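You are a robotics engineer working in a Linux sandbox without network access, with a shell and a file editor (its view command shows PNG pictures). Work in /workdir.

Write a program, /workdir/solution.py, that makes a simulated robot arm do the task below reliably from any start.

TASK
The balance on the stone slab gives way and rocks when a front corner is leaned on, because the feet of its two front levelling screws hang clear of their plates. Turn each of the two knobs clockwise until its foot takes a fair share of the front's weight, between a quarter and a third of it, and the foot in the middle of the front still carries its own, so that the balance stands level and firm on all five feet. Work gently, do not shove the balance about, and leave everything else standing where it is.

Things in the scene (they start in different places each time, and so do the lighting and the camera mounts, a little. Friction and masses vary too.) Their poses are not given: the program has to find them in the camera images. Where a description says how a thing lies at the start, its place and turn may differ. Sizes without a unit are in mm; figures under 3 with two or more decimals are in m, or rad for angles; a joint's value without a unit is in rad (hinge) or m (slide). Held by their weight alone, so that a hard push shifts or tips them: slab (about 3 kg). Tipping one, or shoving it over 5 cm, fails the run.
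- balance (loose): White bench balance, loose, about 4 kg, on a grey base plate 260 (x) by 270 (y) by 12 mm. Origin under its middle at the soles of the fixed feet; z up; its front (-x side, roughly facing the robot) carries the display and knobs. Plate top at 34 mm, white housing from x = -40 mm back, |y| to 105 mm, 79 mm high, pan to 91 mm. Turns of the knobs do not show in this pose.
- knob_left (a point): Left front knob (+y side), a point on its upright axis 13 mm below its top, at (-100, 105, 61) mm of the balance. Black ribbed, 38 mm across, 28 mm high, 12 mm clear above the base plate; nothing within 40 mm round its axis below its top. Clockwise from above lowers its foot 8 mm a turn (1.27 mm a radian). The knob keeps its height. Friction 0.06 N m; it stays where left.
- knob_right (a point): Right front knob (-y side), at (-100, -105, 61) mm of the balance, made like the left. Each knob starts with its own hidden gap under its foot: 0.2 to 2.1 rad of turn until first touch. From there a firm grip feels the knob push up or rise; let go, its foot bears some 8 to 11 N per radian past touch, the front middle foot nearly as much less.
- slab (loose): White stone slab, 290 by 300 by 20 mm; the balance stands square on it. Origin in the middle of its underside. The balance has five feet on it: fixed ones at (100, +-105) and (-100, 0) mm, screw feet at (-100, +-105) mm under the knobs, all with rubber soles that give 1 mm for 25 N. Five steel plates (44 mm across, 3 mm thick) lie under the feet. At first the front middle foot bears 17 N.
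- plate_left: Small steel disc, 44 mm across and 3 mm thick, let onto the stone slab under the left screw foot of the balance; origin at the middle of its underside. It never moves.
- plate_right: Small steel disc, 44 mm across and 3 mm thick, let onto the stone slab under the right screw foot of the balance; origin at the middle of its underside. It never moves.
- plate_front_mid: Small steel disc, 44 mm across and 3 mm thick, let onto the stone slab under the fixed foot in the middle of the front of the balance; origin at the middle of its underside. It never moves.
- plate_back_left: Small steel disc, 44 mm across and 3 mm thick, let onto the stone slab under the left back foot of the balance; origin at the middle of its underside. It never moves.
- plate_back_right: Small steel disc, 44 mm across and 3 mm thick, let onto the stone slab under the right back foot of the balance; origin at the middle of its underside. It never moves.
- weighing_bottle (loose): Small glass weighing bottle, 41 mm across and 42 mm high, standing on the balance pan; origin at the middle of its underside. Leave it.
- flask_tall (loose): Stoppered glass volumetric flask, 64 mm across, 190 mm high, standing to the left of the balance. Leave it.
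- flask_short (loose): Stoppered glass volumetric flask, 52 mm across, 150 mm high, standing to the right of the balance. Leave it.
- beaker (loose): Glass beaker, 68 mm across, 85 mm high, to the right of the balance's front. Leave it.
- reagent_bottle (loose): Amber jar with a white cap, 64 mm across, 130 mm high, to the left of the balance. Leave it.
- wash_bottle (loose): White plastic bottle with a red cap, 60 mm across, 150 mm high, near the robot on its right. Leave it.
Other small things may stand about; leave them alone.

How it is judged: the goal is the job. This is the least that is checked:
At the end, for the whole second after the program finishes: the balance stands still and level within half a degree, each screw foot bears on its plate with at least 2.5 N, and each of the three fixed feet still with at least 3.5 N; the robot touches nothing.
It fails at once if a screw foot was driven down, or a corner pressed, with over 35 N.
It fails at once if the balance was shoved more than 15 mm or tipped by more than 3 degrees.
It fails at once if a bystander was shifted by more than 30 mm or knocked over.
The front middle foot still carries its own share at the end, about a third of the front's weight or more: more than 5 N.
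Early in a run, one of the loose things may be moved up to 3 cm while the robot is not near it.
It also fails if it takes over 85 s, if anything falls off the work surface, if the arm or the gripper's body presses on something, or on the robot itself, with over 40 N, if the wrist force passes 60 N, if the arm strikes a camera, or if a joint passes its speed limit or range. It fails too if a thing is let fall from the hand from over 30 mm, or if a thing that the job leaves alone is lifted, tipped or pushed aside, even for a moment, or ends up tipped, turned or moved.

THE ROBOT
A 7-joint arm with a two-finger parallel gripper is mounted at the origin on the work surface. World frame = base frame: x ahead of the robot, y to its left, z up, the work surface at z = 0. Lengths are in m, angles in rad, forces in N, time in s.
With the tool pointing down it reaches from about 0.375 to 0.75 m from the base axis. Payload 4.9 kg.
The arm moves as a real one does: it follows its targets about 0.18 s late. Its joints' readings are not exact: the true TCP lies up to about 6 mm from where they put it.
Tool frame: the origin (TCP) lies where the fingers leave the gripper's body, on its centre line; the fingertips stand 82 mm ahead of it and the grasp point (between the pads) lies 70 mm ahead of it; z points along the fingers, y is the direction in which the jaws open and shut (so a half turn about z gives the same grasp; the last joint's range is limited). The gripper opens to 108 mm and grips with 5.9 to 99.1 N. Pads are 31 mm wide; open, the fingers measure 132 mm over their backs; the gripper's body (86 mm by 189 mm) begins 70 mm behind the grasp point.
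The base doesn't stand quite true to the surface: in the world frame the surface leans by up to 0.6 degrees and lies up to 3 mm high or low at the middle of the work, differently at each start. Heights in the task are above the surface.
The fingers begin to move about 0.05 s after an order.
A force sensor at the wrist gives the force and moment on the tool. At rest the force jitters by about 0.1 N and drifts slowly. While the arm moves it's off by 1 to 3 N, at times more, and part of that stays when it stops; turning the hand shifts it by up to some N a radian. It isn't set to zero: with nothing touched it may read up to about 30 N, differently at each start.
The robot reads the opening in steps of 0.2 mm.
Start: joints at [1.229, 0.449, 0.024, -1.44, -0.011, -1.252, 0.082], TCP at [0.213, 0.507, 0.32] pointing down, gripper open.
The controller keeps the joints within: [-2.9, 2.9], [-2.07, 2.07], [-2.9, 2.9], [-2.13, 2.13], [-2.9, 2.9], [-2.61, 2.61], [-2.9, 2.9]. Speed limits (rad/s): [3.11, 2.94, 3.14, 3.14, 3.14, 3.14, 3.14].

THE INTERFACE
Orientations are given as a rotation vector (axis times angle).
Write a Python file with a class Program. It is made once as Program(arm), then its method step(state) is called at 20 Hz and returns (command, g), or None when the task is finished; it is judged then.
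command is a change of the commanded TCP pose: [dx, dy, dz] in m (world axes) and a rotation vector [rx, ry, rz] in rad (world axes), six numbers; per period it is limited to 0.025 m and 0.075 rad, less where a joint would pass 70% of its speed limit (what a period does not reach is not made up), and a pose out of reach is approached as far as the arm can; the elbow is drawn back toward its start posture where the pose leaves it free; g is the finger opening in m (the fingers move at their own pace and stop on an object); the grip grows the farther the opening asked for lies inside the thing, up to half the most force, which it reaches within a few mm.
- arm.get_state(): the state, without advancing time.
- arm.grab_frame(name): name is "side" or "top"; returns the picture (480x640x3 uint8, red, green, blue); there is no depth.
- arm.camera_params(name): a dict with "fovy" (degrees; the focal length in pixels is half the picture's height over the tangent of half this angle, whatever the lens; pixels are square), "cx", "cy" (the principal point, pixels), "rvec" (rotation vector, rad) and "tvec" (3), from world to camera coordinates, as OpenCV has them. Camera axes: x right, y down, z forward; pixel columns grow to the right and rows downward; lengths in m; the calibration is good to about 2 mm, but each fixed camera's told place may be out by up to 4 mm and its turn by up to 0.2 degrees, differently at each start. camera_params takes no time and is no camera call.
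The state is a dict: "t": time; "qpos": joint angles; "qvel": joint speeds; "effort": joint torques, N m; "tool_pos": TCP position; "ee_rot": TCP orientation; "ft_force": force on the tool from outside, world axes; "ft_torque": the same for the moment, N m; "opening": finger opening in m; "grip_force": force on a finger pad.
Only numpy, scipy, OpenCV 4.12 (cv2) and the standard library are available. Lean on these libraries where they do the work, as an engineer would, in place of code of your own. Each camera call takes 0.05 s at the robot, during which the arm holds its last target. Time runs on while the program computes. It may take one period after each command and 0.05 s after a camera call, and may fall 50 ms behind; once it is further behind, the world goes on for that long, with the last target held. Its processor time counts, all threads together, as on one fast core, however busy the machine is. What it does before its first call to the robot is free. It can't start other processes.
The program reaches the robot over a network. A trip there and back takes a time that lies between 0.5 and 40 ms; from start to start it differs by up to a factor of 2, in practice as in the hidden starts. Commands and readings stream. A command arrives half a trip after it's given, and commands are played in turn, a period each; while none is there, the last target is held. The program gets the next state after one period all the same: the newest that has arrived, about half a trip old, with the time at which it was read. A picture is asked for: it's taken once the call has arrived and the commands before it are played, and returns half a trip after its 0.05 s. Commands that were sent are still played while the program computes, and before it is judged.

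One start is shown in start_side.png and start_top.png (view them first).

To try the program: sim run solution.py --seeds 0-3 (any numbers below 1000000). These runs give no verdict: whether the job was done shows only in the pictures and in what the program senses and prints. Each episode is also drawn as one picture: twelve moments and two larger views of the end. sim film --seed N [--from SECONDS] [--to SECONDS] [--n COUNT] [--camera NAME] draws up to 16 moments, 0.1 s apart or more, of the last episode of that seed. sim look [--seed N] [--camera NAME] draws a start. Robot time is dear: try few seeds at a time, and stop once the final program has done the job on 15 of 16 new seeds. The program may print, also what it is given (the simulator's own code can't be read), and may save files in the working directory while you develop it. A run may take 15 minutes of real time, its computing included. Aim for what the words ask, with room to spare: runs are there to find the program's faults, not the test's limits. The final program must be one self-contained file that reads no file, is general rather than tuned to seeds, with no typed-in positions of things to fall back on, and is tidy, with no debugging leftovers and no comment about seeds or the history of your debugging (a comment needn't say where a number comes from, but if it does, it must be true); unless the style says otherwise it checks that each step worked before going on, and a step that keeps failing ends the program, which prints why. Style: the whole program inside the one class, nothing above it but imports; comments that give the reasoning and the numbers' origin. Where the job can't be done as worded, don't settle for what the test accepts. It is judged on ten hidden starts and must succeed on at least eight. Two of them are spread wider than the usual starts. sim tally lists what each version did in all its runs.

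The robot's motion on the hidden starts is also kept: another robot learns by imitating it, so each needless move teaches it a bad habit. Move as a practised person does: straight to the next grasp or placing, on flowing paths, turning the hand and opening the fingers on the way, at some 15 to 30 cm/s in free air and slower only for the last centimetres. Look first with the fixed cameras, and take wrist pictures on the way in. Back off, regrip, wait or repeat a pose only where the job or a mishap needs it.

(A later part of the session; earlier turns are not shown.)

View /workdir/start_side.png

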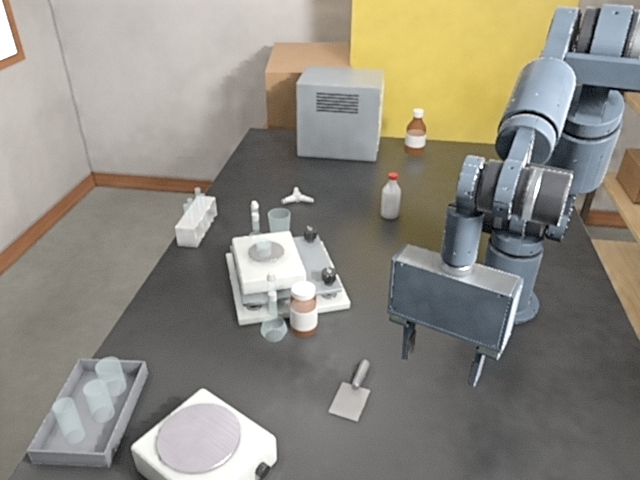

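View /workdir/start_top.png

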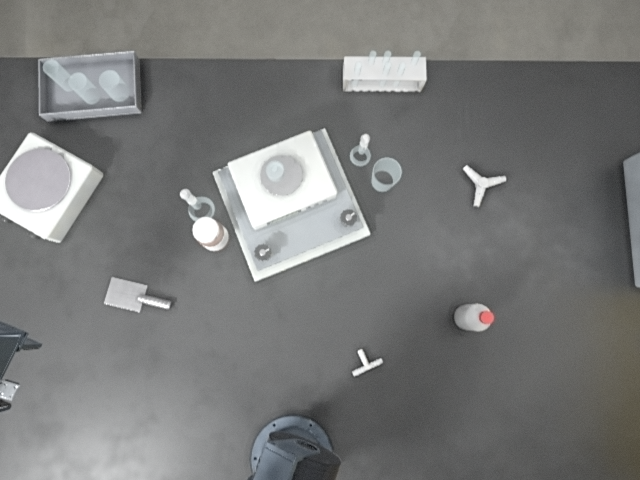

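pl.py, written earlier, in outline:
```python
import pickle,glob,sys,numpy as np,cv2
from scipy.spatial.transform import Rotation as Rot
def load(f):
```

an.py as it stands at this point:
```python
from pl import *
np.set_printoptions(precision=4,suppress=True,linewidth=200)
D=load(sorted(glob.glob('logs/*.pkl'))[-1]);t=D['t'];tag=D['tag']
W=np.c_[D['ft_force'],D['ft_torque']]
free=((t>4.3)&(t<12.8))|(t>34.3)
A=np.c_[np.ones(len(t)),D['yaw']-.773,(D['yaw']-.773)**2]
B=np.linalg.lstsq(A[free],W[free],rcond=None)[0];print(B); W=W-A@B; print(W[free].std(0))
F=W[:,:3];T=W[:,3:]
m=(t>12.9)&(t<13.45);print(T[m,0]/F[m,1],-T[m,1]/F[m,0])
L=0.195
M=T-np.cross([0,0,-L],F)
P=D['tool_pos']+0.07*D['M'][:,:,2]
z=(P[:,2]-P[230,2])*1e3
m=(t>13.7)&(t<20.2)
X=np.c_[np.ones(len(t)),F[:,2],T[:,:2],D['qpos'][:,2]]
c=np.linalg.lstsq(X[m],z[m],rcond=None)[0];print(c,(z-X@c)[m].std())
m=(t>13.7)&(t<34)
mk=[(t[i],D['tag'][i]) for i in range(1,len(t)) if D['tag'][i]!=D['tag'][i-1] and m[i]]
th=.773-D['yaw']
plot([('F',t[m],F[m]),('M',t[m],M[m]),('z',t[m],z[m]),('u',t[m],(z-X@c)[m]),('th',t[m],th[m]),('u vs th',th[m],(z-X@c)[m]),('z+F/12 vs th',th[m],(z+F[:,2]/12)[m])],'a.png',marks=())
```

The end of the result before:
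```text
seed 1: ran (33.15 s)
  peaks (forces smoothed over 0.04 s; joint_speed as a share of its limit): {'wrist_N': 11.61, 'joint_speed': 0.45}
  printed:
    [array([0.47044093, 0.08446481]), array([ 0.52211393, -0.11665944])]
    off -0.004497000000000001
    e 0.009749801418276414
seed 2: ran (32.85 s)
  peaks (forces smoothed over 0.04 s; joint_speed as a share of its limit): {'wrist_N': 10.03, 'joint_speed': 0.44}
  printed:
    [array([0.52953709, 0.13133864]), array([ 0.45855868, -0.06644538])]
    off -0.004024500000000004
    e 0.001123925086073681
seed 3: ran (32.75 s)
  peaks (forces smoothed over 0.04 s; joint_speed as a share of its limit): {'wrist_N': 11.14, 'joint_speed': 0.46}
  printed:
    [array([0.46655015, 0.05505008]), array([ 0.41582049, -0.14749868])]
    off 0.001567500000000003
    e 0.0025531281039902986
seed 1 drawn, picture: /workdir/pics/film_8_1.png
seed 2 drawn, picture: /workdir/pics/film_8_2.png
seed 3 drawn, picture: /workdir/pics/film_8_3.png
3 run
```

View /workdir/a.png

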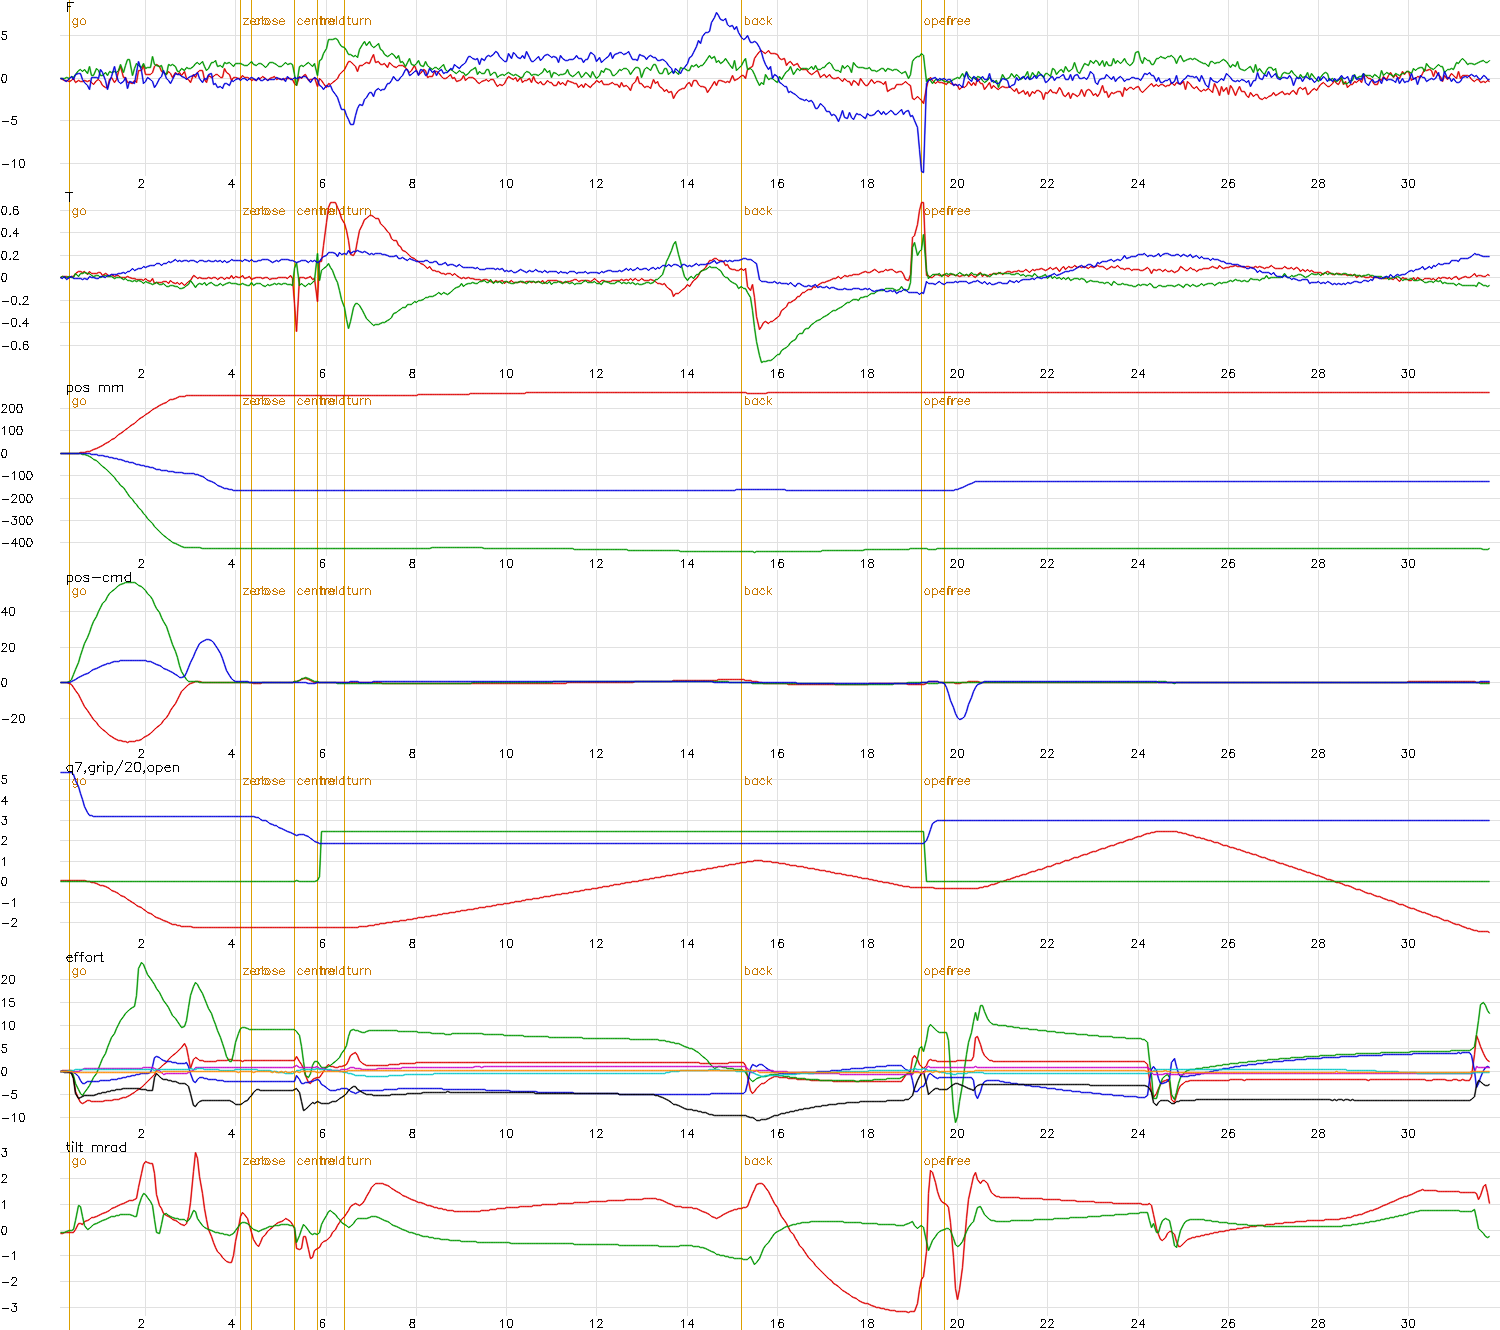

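```bash
cd /workdir; cat > an.py <<'E'
from pl import *
np.set_printoptions(precision=3,suppress=True,linewidth=200)
P=[]
for f in sorted(glob.glob('logs/*.pkl'))[-3:]:
    D=load(f);t=D['t'];tag=D['tag']
    W=np.c_[D['ft_force'],D['ft_torque']]
    m=np.isin(tag,['free','go','zero','start']); W=W-W[:5].mean(0)
    Wt=np.c_[np.einsum('nji,nj->ni',D['M'],W[:,:3]),np.einsum('nji,nj->ni',D['M'],W[:,3:])]
    y=D['yaw']-D['yaw'][0]
    P+=[('F',y[m],W[m,:3]),('T',y[m],W[m,3:]),('Ftool',y[m],Wt[m,:3]),('Ttool',y[m],Wt[m,3:])]
    for nm,a in(('yaw',y),('q7',D['qpos'][:,6])):
      for k in (1,2):
        A=np.c_[np.ones(len(t)),a,np.cos(a),np.sin(a)]
        if k==2:A=np.c_[A,np.cos(2*a),np.sin(2*a)]
        B=np.linalg.lstsq(A[m],W[m],rcond=None)[0];print(nm,k,(W-A@B)[m].std(0))
        if nm=='yaw' and k==2:print(B)
plot(P,'a.png',W=750,H=230,cols=2)
E
python3 an.py
```

View /workdir/a.png

```text
yaw 1 [0.35  0.373 0.393 0.014 0.012 0.008]
yaw 2 [0.342 0.37  0.393 0.014 0.012 0.008]
[[-0.298  0.061  0.001 -0.118 -0.174  0.047]
 [ 0.011  0.014 -0.046  0.001  0.001  0.002]
 [ 0.3   -0.156  0.033  0.112  0.177 -0.052]
 [ 0.264  0.325  0.11  -0.18   0.105 -0.016]
 [ 0.012  0.071 -0.007  0.007  0.005  0.002]
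 [-0.134 -0.064 -0.     0.002 -0.001  0.001]]
q7 1 [0.353 0.385 0.394 0.026 0.042 0.011]
q7 2 [0.34  0.38  0.393 0.026 0.039 0.01 ]
yaw 1 [0.379 0.419 0.424 0.016 0.011 0.009]
yaw 2 [0.377 0.416 0.421 0.015 0.011 0.009]
[[-0.094 -0.314 -0.41  -0.029  0.011  0.032]
 [ 0.057  0.042 -0.028 -0.     0.001  0.002]
 [ 0.045  0.118 -0.01   0.021 -0.009 -0.033]
 [-0.266  0.115  0.118  0.006  0.015 -0.019]
 [ 0.075  0.122  0.057  0.007  0.003  0.001]
 [-0.061 -0.025  0.073  0.001  0.    -0.   ]]
q7 1 [0.387 0.44  0.427 0.018 0.013 0.011]
q7 2 [0.385 0.43  0.427 0.017 0.013 0.011]
yaw 1 [0.393 0.369 0.428 0.016 0.011 0.008]
yaw 2 [0.39  0.361 0.427 0.015 0.01  0.008]
[[-0.674  1.028  0.066  0.035 -0.027  0.093]
 [-0.135 -0.096 -0.001  0.002  0.001  0.005]
 [ 0.823 -0.668 -0.044 -0.041  0.034 -0.099]
 [ 1.038  0.808 -0.012 -0.038 -0.045  0.088]
 [-0.104  0.014 -0.03   0.009  0.003  0.003]
 [ 0.035  0.131  0.045  0.002 -0.002 -0.   ]]
q7 1 [0.406 0.421 0.427 0.013 0.012 0.019]
q7 2 [0.405 0.41  0.426 0.013 0.011 0.018]
```

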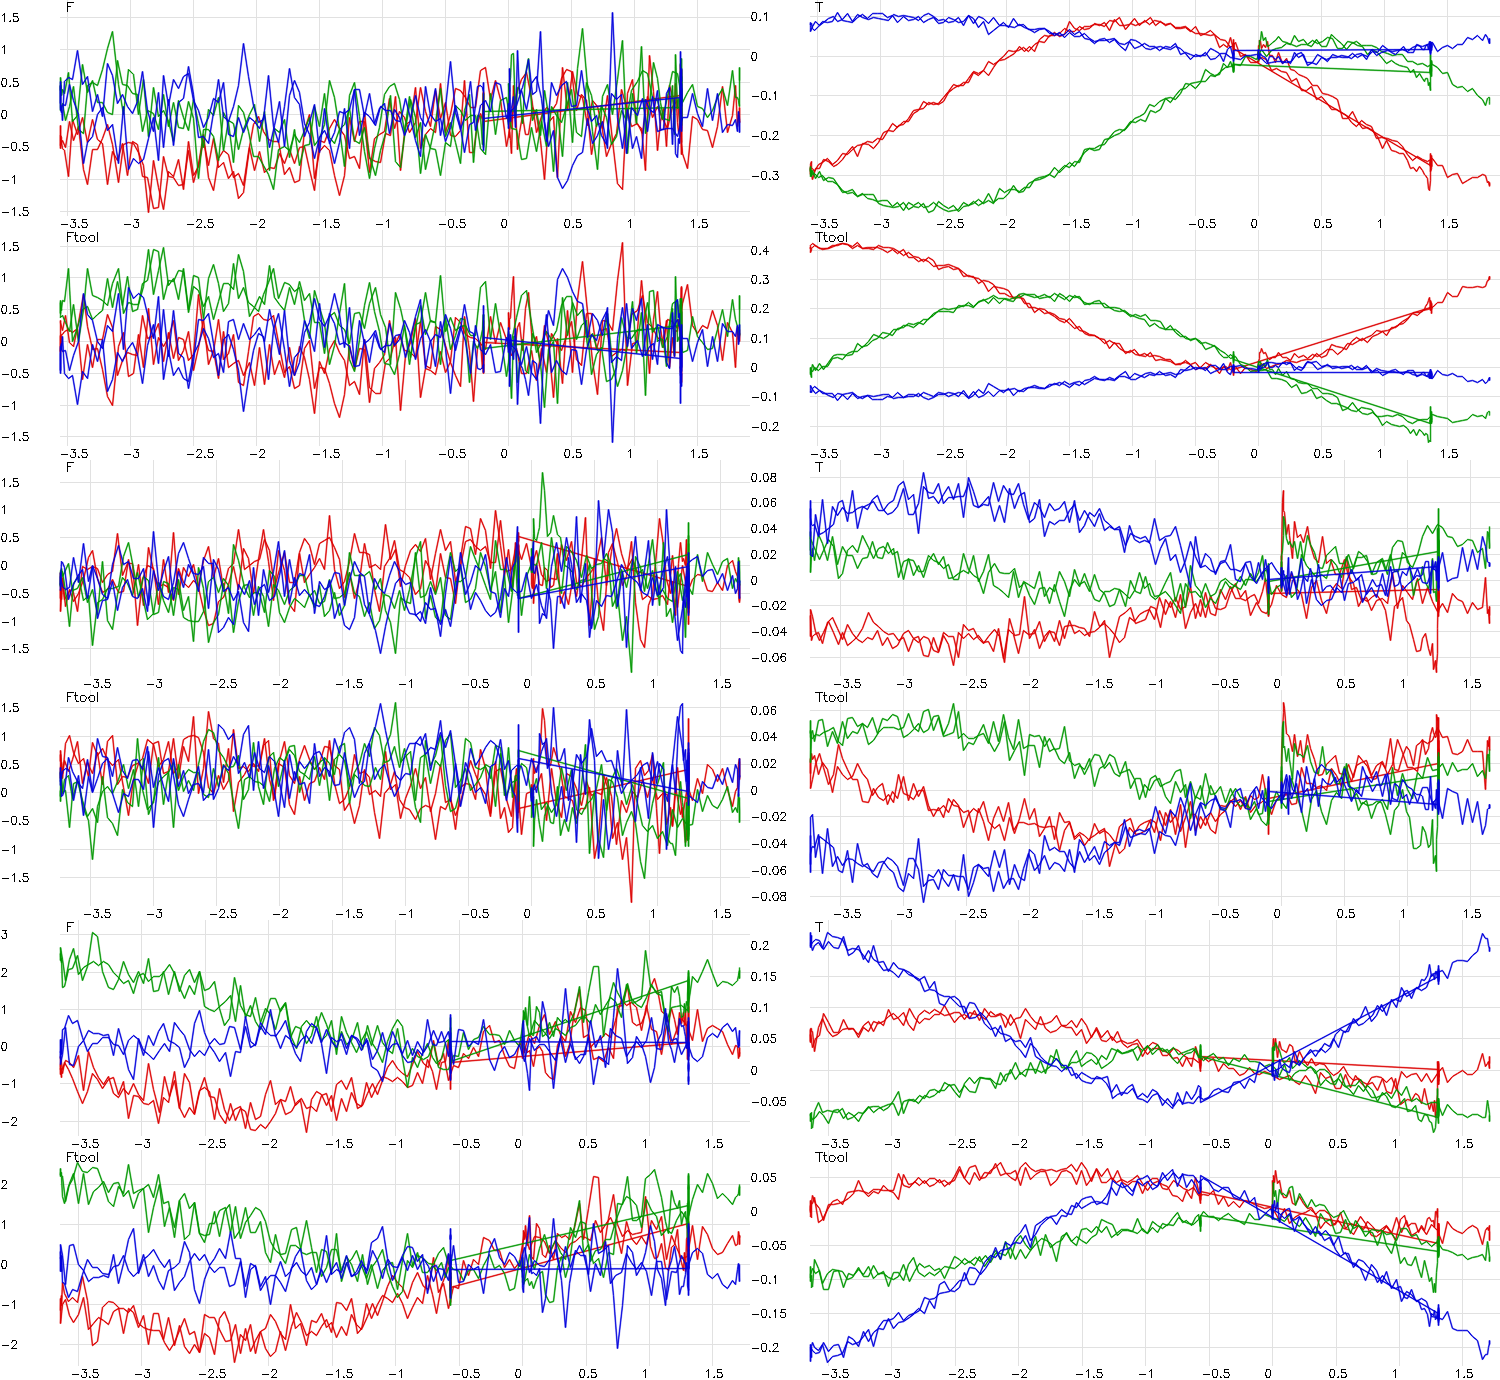

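```bash
cd /workdir; cat > an.py <<'E'
from pl import *
from scipy.optimize import least_squares
np.set_printoptions(precision=3,suppress=True,linewidth=200)
P=[]
for f in sorted(glob.glob('logs/*.pkl'))[-3:]:
    D=load(f);t=D['t'];tag=D['tag']
    W=np.c_[D['ft_force'],D['ft_torque']]
    m=np.isin(tag,['free','go','zero','start']); y=D['yaw']
    A=np.c_[np.ones(len(t)),np.cos(y),np.sin(y)]
    W=W-A@np.linalg.lstsq(A[m],W[m],rcond=None)[0]
    m=np.isin(tag,['hold','turn','back'])&(D['grip_force']>45)
    W=W[m];t=t[m];th=y[m][0]-y[m];G=(D['tool_pos']+.07*D['M'][:,:,2])[m]*1e3;z=G[:,2]-G[0,2];q3=D['qpos'][m,2];q3=q3-q3[0]
    kl,kr=D['kn'];ey=np.r_[(kl-kr)/np.linalg.norm(kl-kr),0];ex=np.cross(ey,[0,0,1])
    F=W[:,:3];T=W[:,3:]
    # offset of tool axis from the knob
    U=np.c_[np.cos(y[m]),np.sin(y[m])]
    e=np.linalg.lstsq(U-U.mean(0),G[:,:2]-G[:,:2].mean(0),rcond=None)[0].trace()/2e3
    r=np.c_[e*U,np.full(len(t),.261)]
    Ms=T+np.cross(r,F)
    lift=-(1.5*F[:,2]+4.76*Ms@ex+5*Ms@ey)/25
    imp=np.cumsum(F[:,2])*.05
    def model(p):
        th0,z0,a,c,ks,cr,Wt,ca=p
        zc=z-z0-a*q3-cr*imp+ca*F[:,2]
        Ff=np.maximum(0,ks*(1.273*(th-th0)-zc))
        return zc,Ff,c*(lift+0.06*Ff)
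    best=None
    top=np.argmax(th); use=th<th.max()-0.5
    for t0 in np.arange(.2,2.2,.3):
        r_=least_squares(lambda p:np.r_[(model(p)[0]-model(p)[2])[use],(p[3]-1)*10,(p[7]-.005)*30],[t0,0,0,1,20,0,17,0.005],x_scale=[1,1,1,1,10,.01,10,.01])
        if best is None or r_.cost<best.cost:best=r_
    p=best.x;print(p,best.fun.std(),e)
    zc,Ff,pr=model(p)
    P+=[('zc,pred',t,np.c_[zc,pr,z,th]),('u vs phi',th-zc/1.273,np.c_[(zc/p[3]-lift)/.06,Ff]),('F',t,np.c_[F,Ms[:,:2]*5]),('res',t,np.clip(zc-pr,-.2,.2))]
plot(P,'a.png',W=750,H=230,cols=2)
E
python3 an.py
```

View /workdir/a.png

```text
[ 0.826 -0.061 -2.921  0.999  9.949  0.035 32.28   0.002] 0.04786255247374857 0.0010570391337877492
[ 0.977 -0.053 -2.109  0.998 12.436  0.025 24.975  0.002] 0.04795628591688292 0.0024311712574097023
[  0.984  -0.066  -2.36    0.999  10.952   0.031 -24.5     0.005] 0.05636348046058595 0.00972660945995103
```

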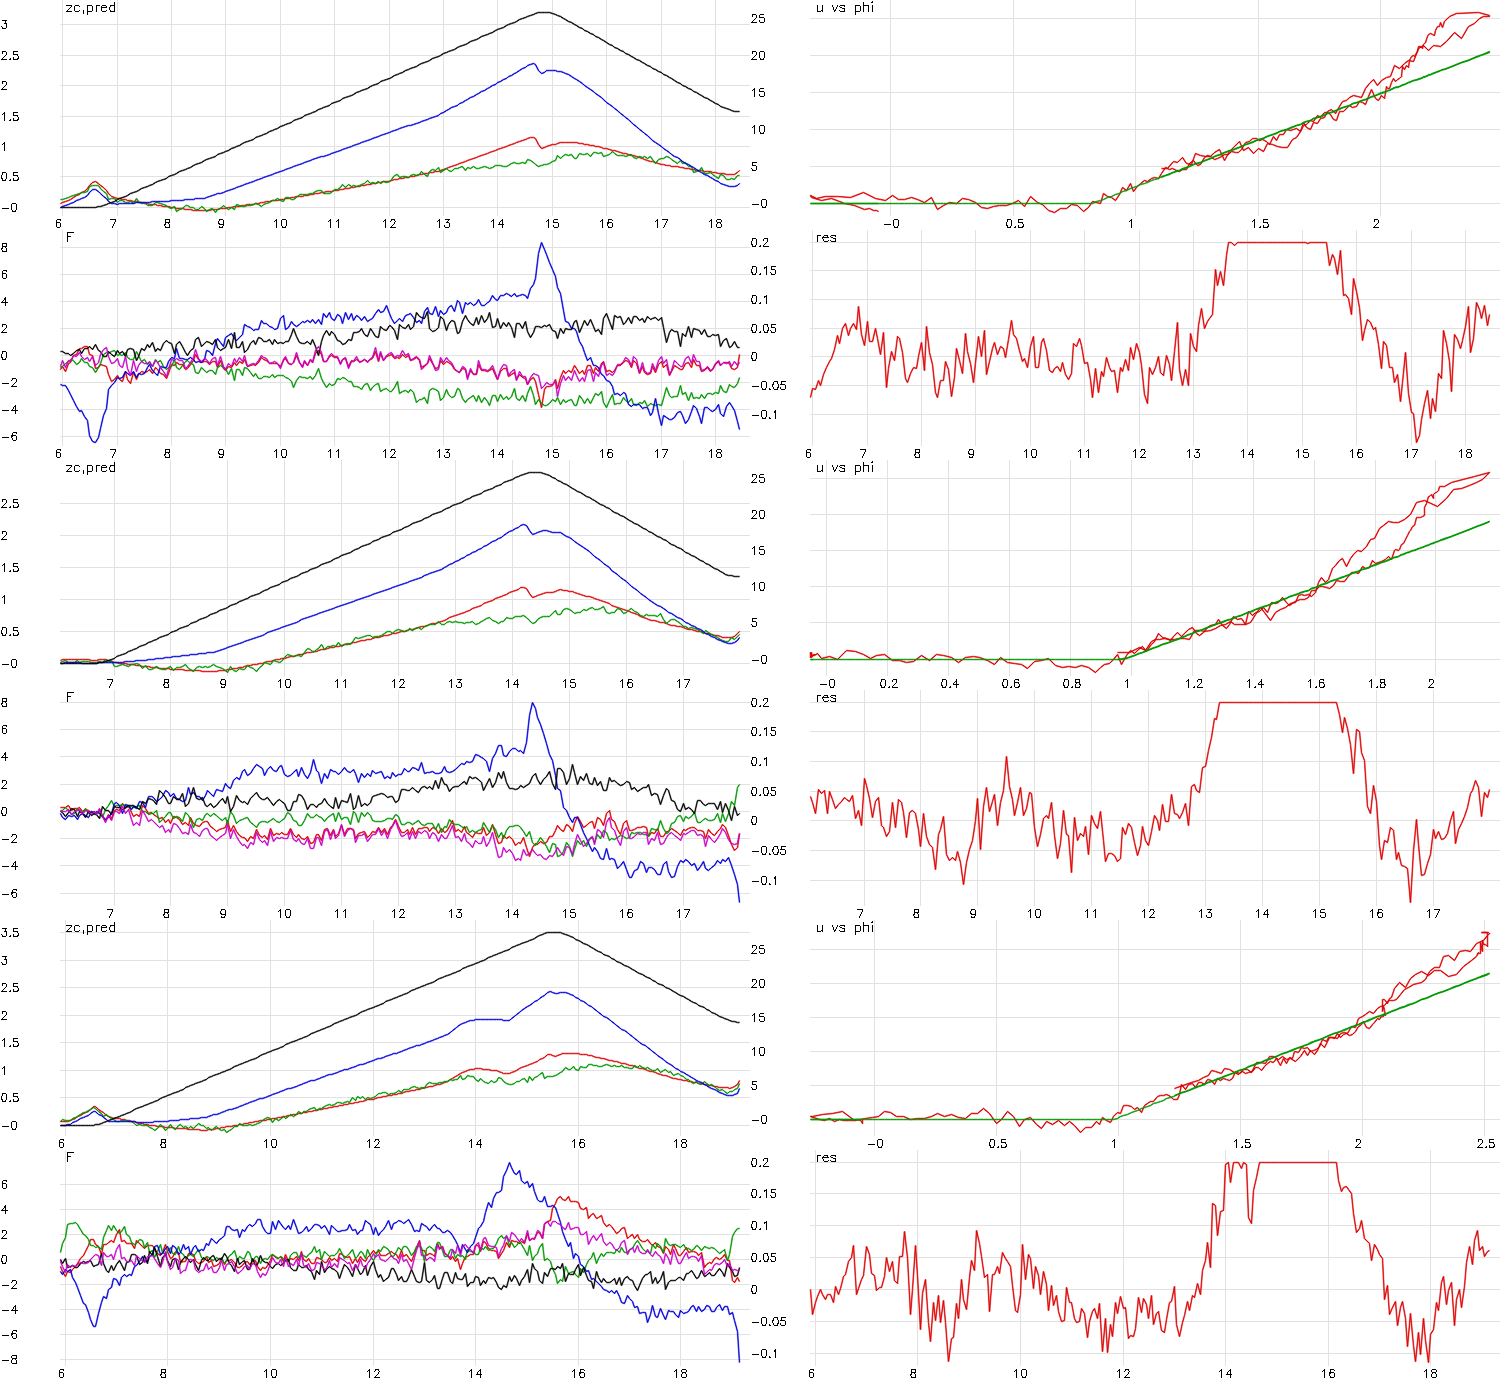

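```bash
cd /workdir; cat > an.py <<'E'
from pl import *
from scipy.optimize import least_squares
np.set_printoptions(precision=3,suppress=True,linewidth=200)
P=[]
for n,f in enumerate(sorted(glob.glob('logs/*.pkl'))[:4]):
    D=load(f);t=D['t'];tag=D['tag']
    W=np.c_[D['ft_force'],D['ft_torque']]
    m=np.isin(tag,['free','go','zero','start'])|((tag=='open')&(D['opening']>.058)); y=D['yaw']
    A=np.c_[np.ones(len(t)),np.cos(y),np.sin(y)]
    W=W-A@np.linalg.lstsq(A[m],W[m],rcond=None)[0]
    m=(D['grip_force']>45)&(tag!='open')
    W=W[m];t=t[m];th=y[m][0]-y[m];G=(D['tool_pos']+.07*D['M'][:,:,2])[m]*1e3;z=G[:,2]-G[0,2];q=D['qpos'][m];q3=q[:,2]-q[0,2]
    kl,kr=D['kn'] if n else np.array([[0.4909,0.0336],[0.4753,-0.1758]]);ey=np.r_[(kl-kr)/np.linalg.norm(kl-kr),0];ex=np.cross(ey,[0,0,1])
    F=W[:,:3];T=W[:,3:]
    U=np.c_[np.cos(y[m]),np.sin(y[m])]
    e=np.sum((U-U.mean(0))*(G[:,:2]-G[:,:2].mean(0)))/np.sum((U-U.mean(0))**2)/1e3
    r=np.c_[e*U,np.full(len(t),.261)]
    Ms=T+np.cross(r,F)
    lift=-(1.5*F[:,2]+4.76*Ms@ex+5*Ms@ey)/25
    print(e)
    P+=[('z,lift,z-lift,q3',t,np.c_[z,lift,z-lift,q3]),('z-lift vs th',th,np.c_[z-lift,-q3,z+.06*F[:,2]])]
plot(P,'a.png',W=750,H=330,cols=2)
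E
python3 an.py
```

View /workdir/a.png

```text
0.004423984929775346
0.0011348068324618316
0.002529501118851151
0.009774877106449904
```

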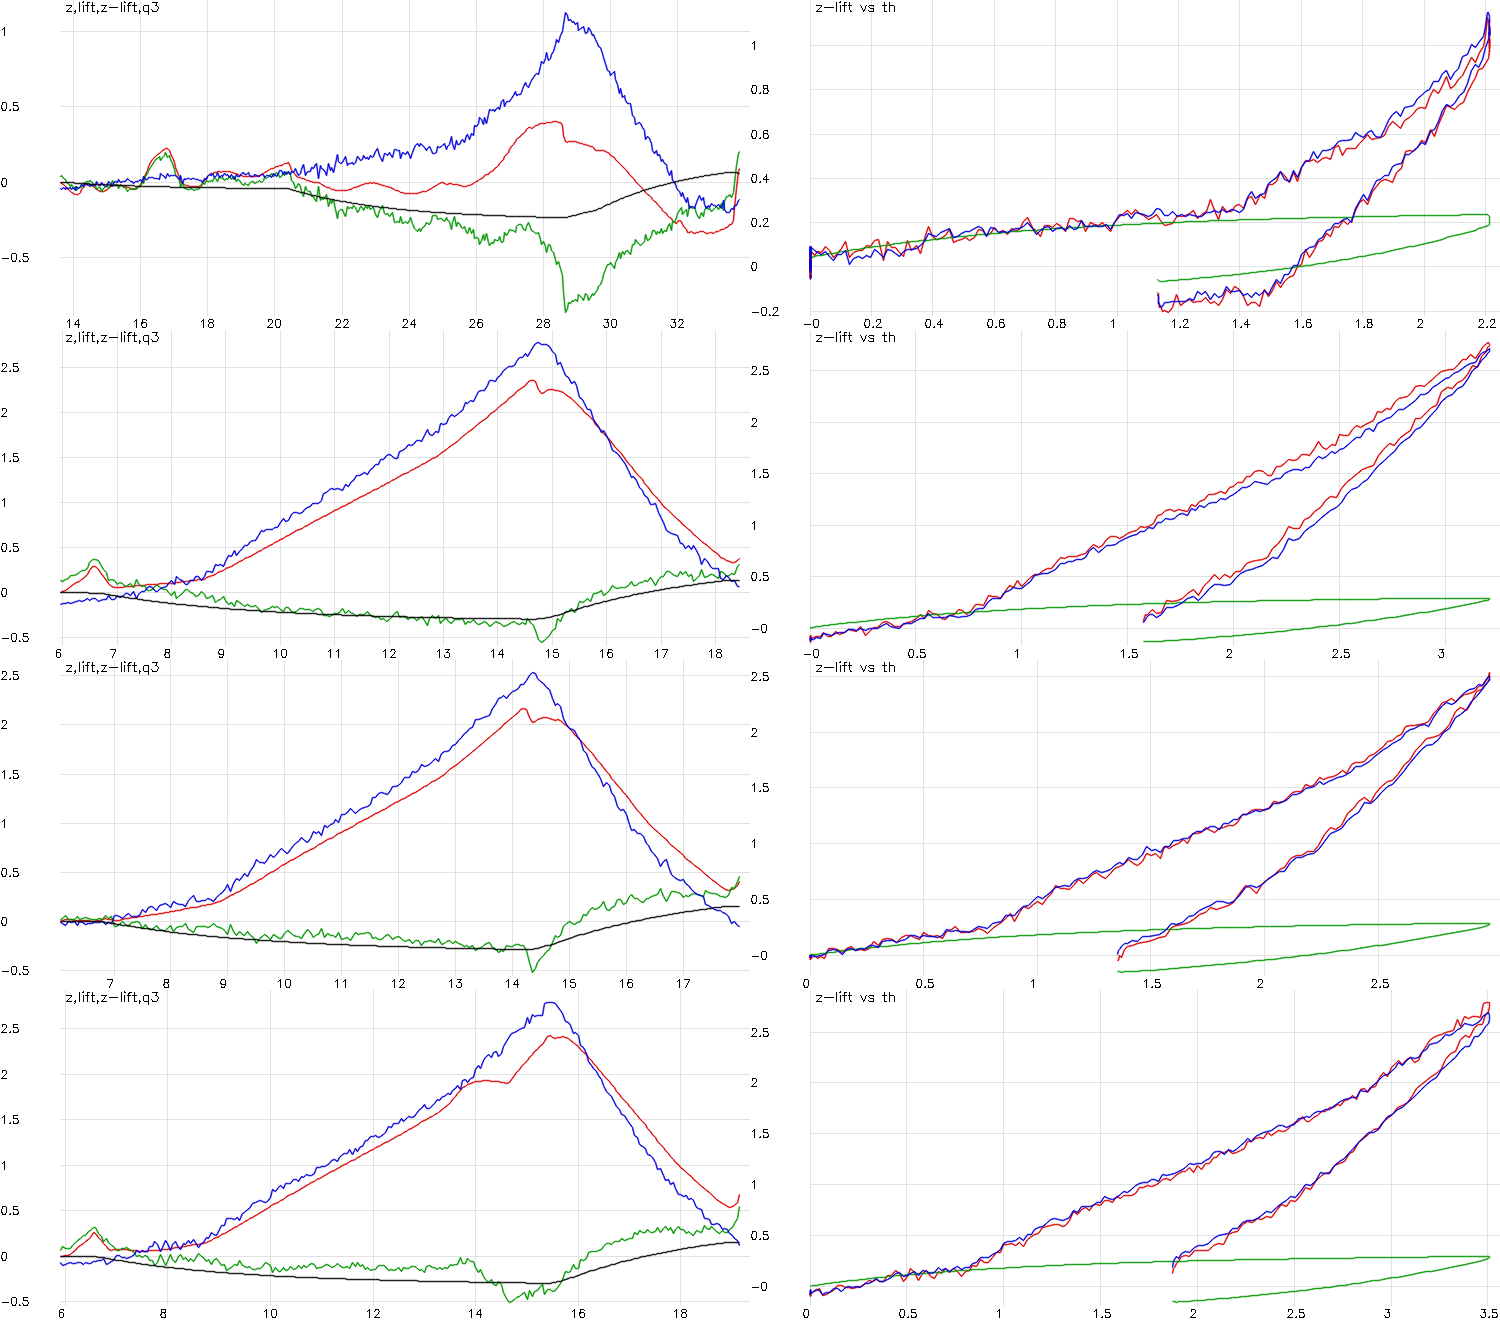

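```bash
cd /workdir; cat > an.py <<'E'
from pl import *
from scipy.optimize import least_squares
from scipy.ndimage import uniform_filter1d as uf
np.set_printoptions(precision=3,suppress=True,linewidth=200)
P=[]
for n,f in enumerate(sorted(glob.glob('logs/*.pkl'))[:4]):
    D=load(f);t=D['t'];tag=D['tag']
    W=np.c_[D['ft_force'],D['ft_torque']]
    m=np.isin(tag,['free','go','zero','start'])|((tag=='open')&(D['opening']>.058)); y=D['yaw']
    A=np.c_[np.ones(len(t)),np.cos(y),np.sin(y)]
    W=W-A@np.linalg.lstsq(A[m],W[m],rcond=None)[0]
    m=(D['grip_force']>45)&(tag!='open')
    W=W[m];t=t[m];th=y[m][0]-y[m];G=(D['tool_pos']+.07*D['M'][:,:,2])[m]*1e3;z=G[:,2]-G[0,2];q=D['qpos'][m];q3=q[:,2]-q[0,2]
    kl,kr=D['kn'] if n else np.array([[0.4909,0.0336],[0.4753,-0.1758]]);ey=np.r_[(kl-kr)/np.linalg.norm(kl-kr),0];ex=np.cross(ey,[0,0,1])
    F=W[:,:3];T=W[:,3:]
    U=np.c_[np.cos(y[m]),np.sin(y[m])]
    e=np.sum((U-U.mean(0))*(G[:,:2]-G[:,:2].mean(0)))/np.sum((U-U.mean(0))**2)/1e3
    r=np.c_[e*U,np.full(len(t),.261)]
    Ms=T+np.cross(r,F)
    imp=np.cumsum(F[:,2])*.05
    # generalized load on (corner height, d/dx, d/dy)
    Q=np.c_[-F[:,2],Ms@ey,-Ms@ex]
    feet=np.array([[1,0,-.105],[1,.2,0],[1,.2,-.21],[1,0,0]])
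    def model(p):
        th0,z0,a,k,ks,cr,Wt,ca,tx,ty,mg,a2=p
        d=1.273*(th-th0); Qm=Q*[1,mg,mg]
        def solve(km,kk):
            K=feet.T@np.diag([km,k,k,kk])@feet
            rhs=Qm+np.outer(kk*d,feet[3])-(0 if km else Wt)*feet[0]
            return np.linalg.solve(K,rhs.T).T
        x0=solve(k,0);x1=solve(k,ks);x2=solve(0,ks)
        x=np.where((d>x0[:,0])[:,None],np.where((x1@feet[0]*k>Wt)[:,None],x2,x1),x0)
        return x[:,0]+z0+a*q3+a2*q3**2-cr*imp-ca*F[:,2]+(U-U[0])@[tx,ty],ks*np.maximum(0,d-x[:,0]),x[:,0]
    best=None
    for t0 in np.arange(.5,1.7,.3):
        r_=least_squares(lambda p:np.r_[uf(model(p)[0]-z,5)/.02/2.2,(p[8:10])/(.012*abs(e)*1e3+.01),(p[6]-17)/3,p[11]/1],[t0,0,-1,25,20,0,17,0.005,0,0,1,0],x_scale=[1,1,1,10,10,.01,10,.01,.1,.1,1,1])
        if best is None or r_.cost<best.cost:best=r_
    p=best.x;pr,Ff,zc=model(p);print('th0,z0,a,k,ks,cr,Wt,ca,tx,ty,mg,a2',p,(pr-z).std(),'N/rad',1.273/(1.5/p[3]+1/p[4]),'thW',p[6]/1.273*(1.5/p[3]+1/p[4]))
    P+=[('z,pred,zc',t,np.c_[z,pr,zc,Ff/10]),('res',t,z-pr)]
plot(P,'a.png',W=750,H=330,cols=2)
E
python3 an.py
```

View /workdir/a.png

```text
th0,z0,a,k,ks,cr,Wt,ca,tx,ty,mg,a2 [ 1.664 -0.029 -1.606 22.057 14.925 -0.    17.     0.001 -0.089  0.025  0.911  0.487] 0.018994899689656265 N/rad 9.429216825472672 thW 1.8029068919144107
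th0,z0,a,k,ks,cr,Wt,ca,tx,ty,mg,a2 [ 0.753 -0.128 -1.746 22.911 19.618 -0.    17.405 -0.002 -0.006 -0.007  0.15   0.074] 0.012753479911804593 N/rad 10.932111935516646 thW 1.5920600073761608
th0,z0,a,k,ks,cr,Wt,ca,tx,ty,mg,a2 [ 0.819 -0.014 -1.448 26.902 22.081 -0.001 18.167  0.003  0.017  0.012  0.189  0.333] 0.013796573356361716 N/rad 12.598473922939233 thW 1.441965765913707
th0,z0,a,k,ks,cr,Wt,ca,tx,ty,mg,a2 [ 0.857 -0.1   -1.465 23.218 19.159  0.009 18.412 -0.001  0.042 -0.05   0.817  0.262] 0.02008735568431806 N/rad 10.89906383027583 thW 1.6893529746778155
```

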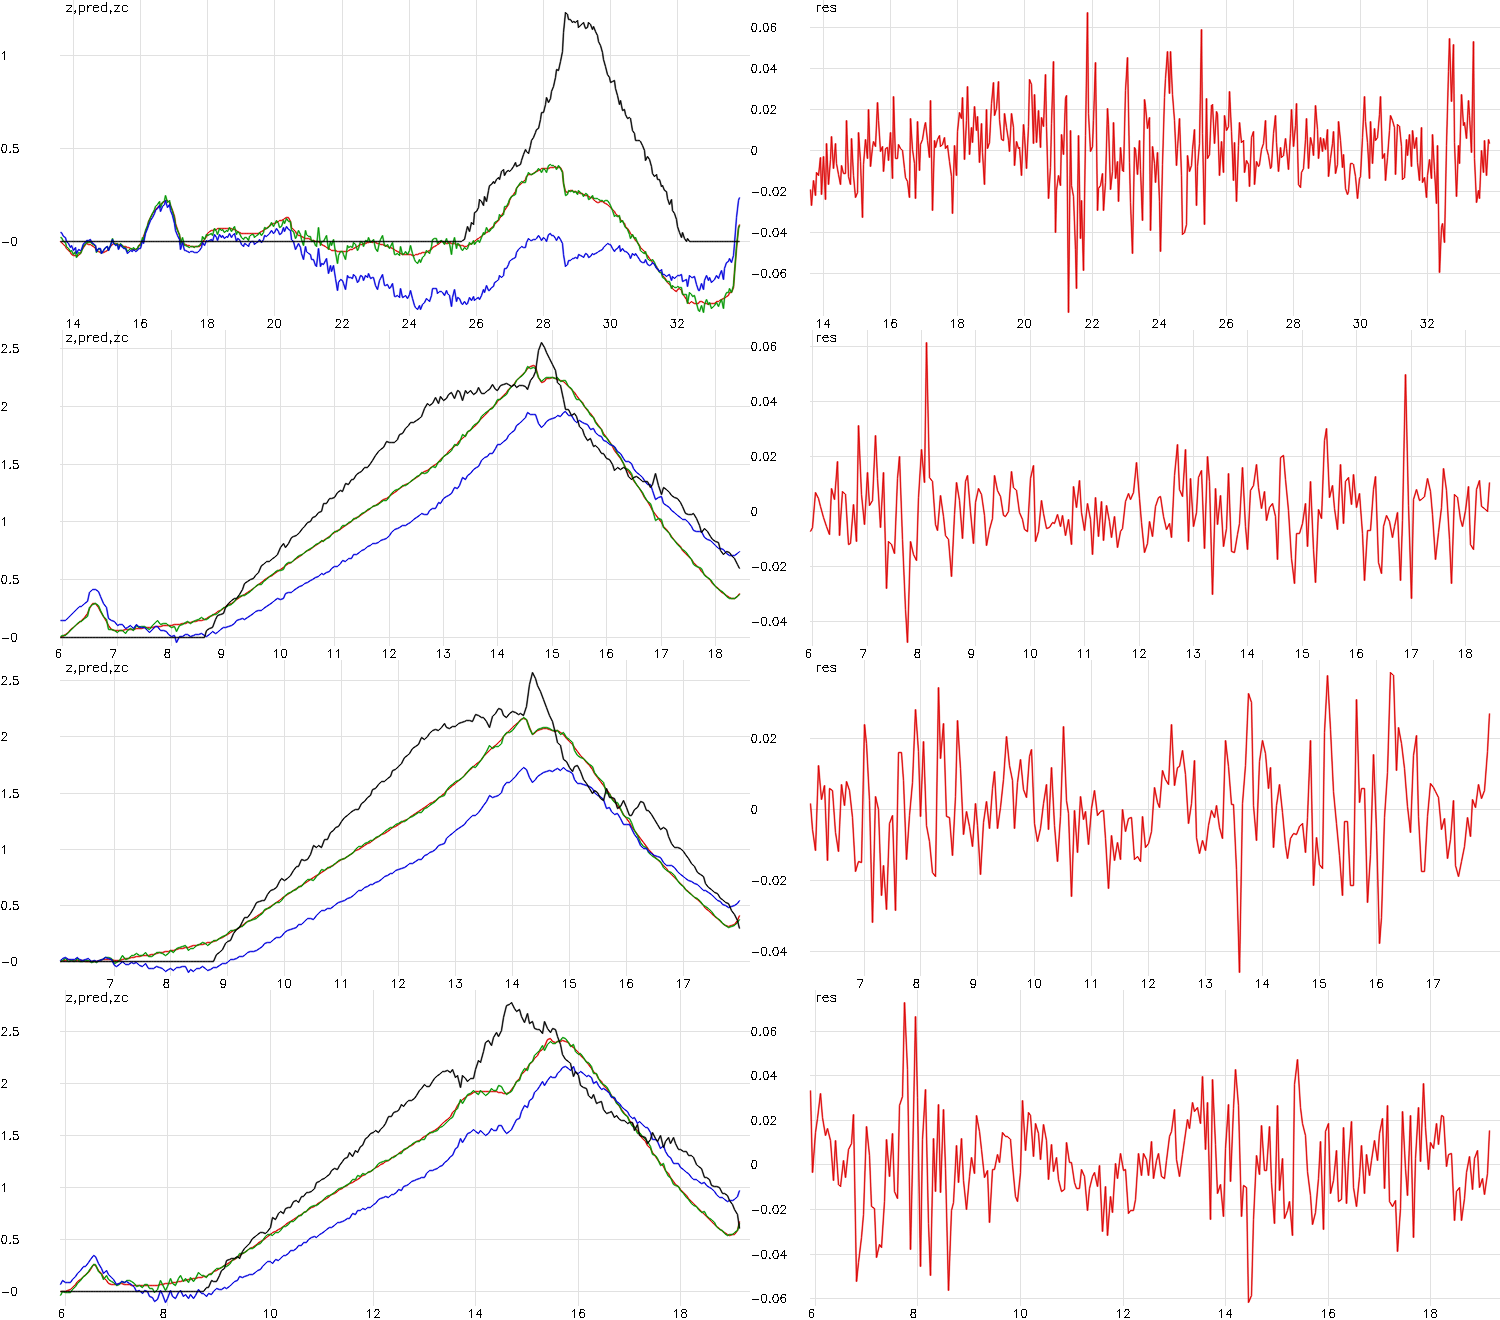

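```bash
cd /workdir; sed -i 's/(p\[6\]-17)\/3,p\[11\]\/1\]/(p[6]-17)\/3,p[11]\/.3,(p[10]-1)*100,p[5]*2000,p[7]*500]/; s/-z,5)\/.02\/2.2/-z,7)\/.012\/2.6/' an.py; python3 an.py;  sed -i 's/,p\[7\]\*500\]/,p[7]*500,(p[3]-24)*10]/' an.py; python3 an.py
```

View /workdir/a.png

```text
th0,z0,a,k,ks,cr,Wt,ca,tx,ty,mg,a2 [ 1.678 -0.033 -1.677 21.756 14.2   -0.    17.     0.    -0.102  0.017  0.999  0.179] 0.01997444855486275 N/rad 9.133998731119778 thW 1.8611782747550145
th0,z0,a,k,ks,cr,Wt,ca,tx,ty,mg,a2 [ 0.782 -0.157 -1.869 21.36  19.147  0.    16.806  0.002  0.023  0.022  0.997  0.121] 0.022669804319780044 N/rad 10.395963274115536 thW 1.6165985676681764
th0,z0,a,k,ks,cr,Wt,ca,tx,ty,mg,a2 [ 0.865 -0.022 -1.526 22.778 21.862  0.    16.775  0.002  0.027  0.064  0.998 -0.115] 0.02096895607286512 N/rad 11.407349296215349 thW 1.4705326641644296
th0,z0,a,k,ks,cr,Wt,ca,tx,ty,mg,a2 [ 0.896 -0.109 -1.608 21.807 20.452  0.    17.507  0.     0.007  0.063  1.001  0.293] 0.02331119028926212 N/rad 10.817657154063586 thW 1.6183592496043837
th0,z0,a,k,ks,cr,Wt,ca,tx,ty,mg,a2 [ 1.657 -0.031 -1.646 23.978 15.303 -0.    17.     0.003 -0.121  0.029  1.     0.311] 0.019027950598287963 N/rad 9.952848973200627 thW 1.7080536483347397
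th0,z0,a,k,ks,cr,Wt,ca,tx,ty,mg,a2 [ 0.785 -0.144 -1.855 23.978 20.945  0.    18.615  0.005  0.025  0.014  0.997  0.011] 0.02152622303047127 N/rad 11.541041289074325 thW 1.6129740428740635
th0,z0,a,k,ks,cr,Wt,ca,tx,ty,mg,a2 [ 0.862 -0.023 -1.513 23.996 22.522  0.    17.501  0.002  0.032  0.059  0.998 -0.154] 0.02042945933125938 N/rad 11.907076338211805 thW 1.4698106489021114
th0,z0,a,k,ks,cr,Wt,ca,tx,ty,mg,a2 [ 0.892 -0.1   -1.588 23.98  20.704  0.001 18.861  0.002  0.015  0.036  1.002  0.357] 0.022815793686843083 N/rad 11.483947802114592 thW 1.6423828136089762
```

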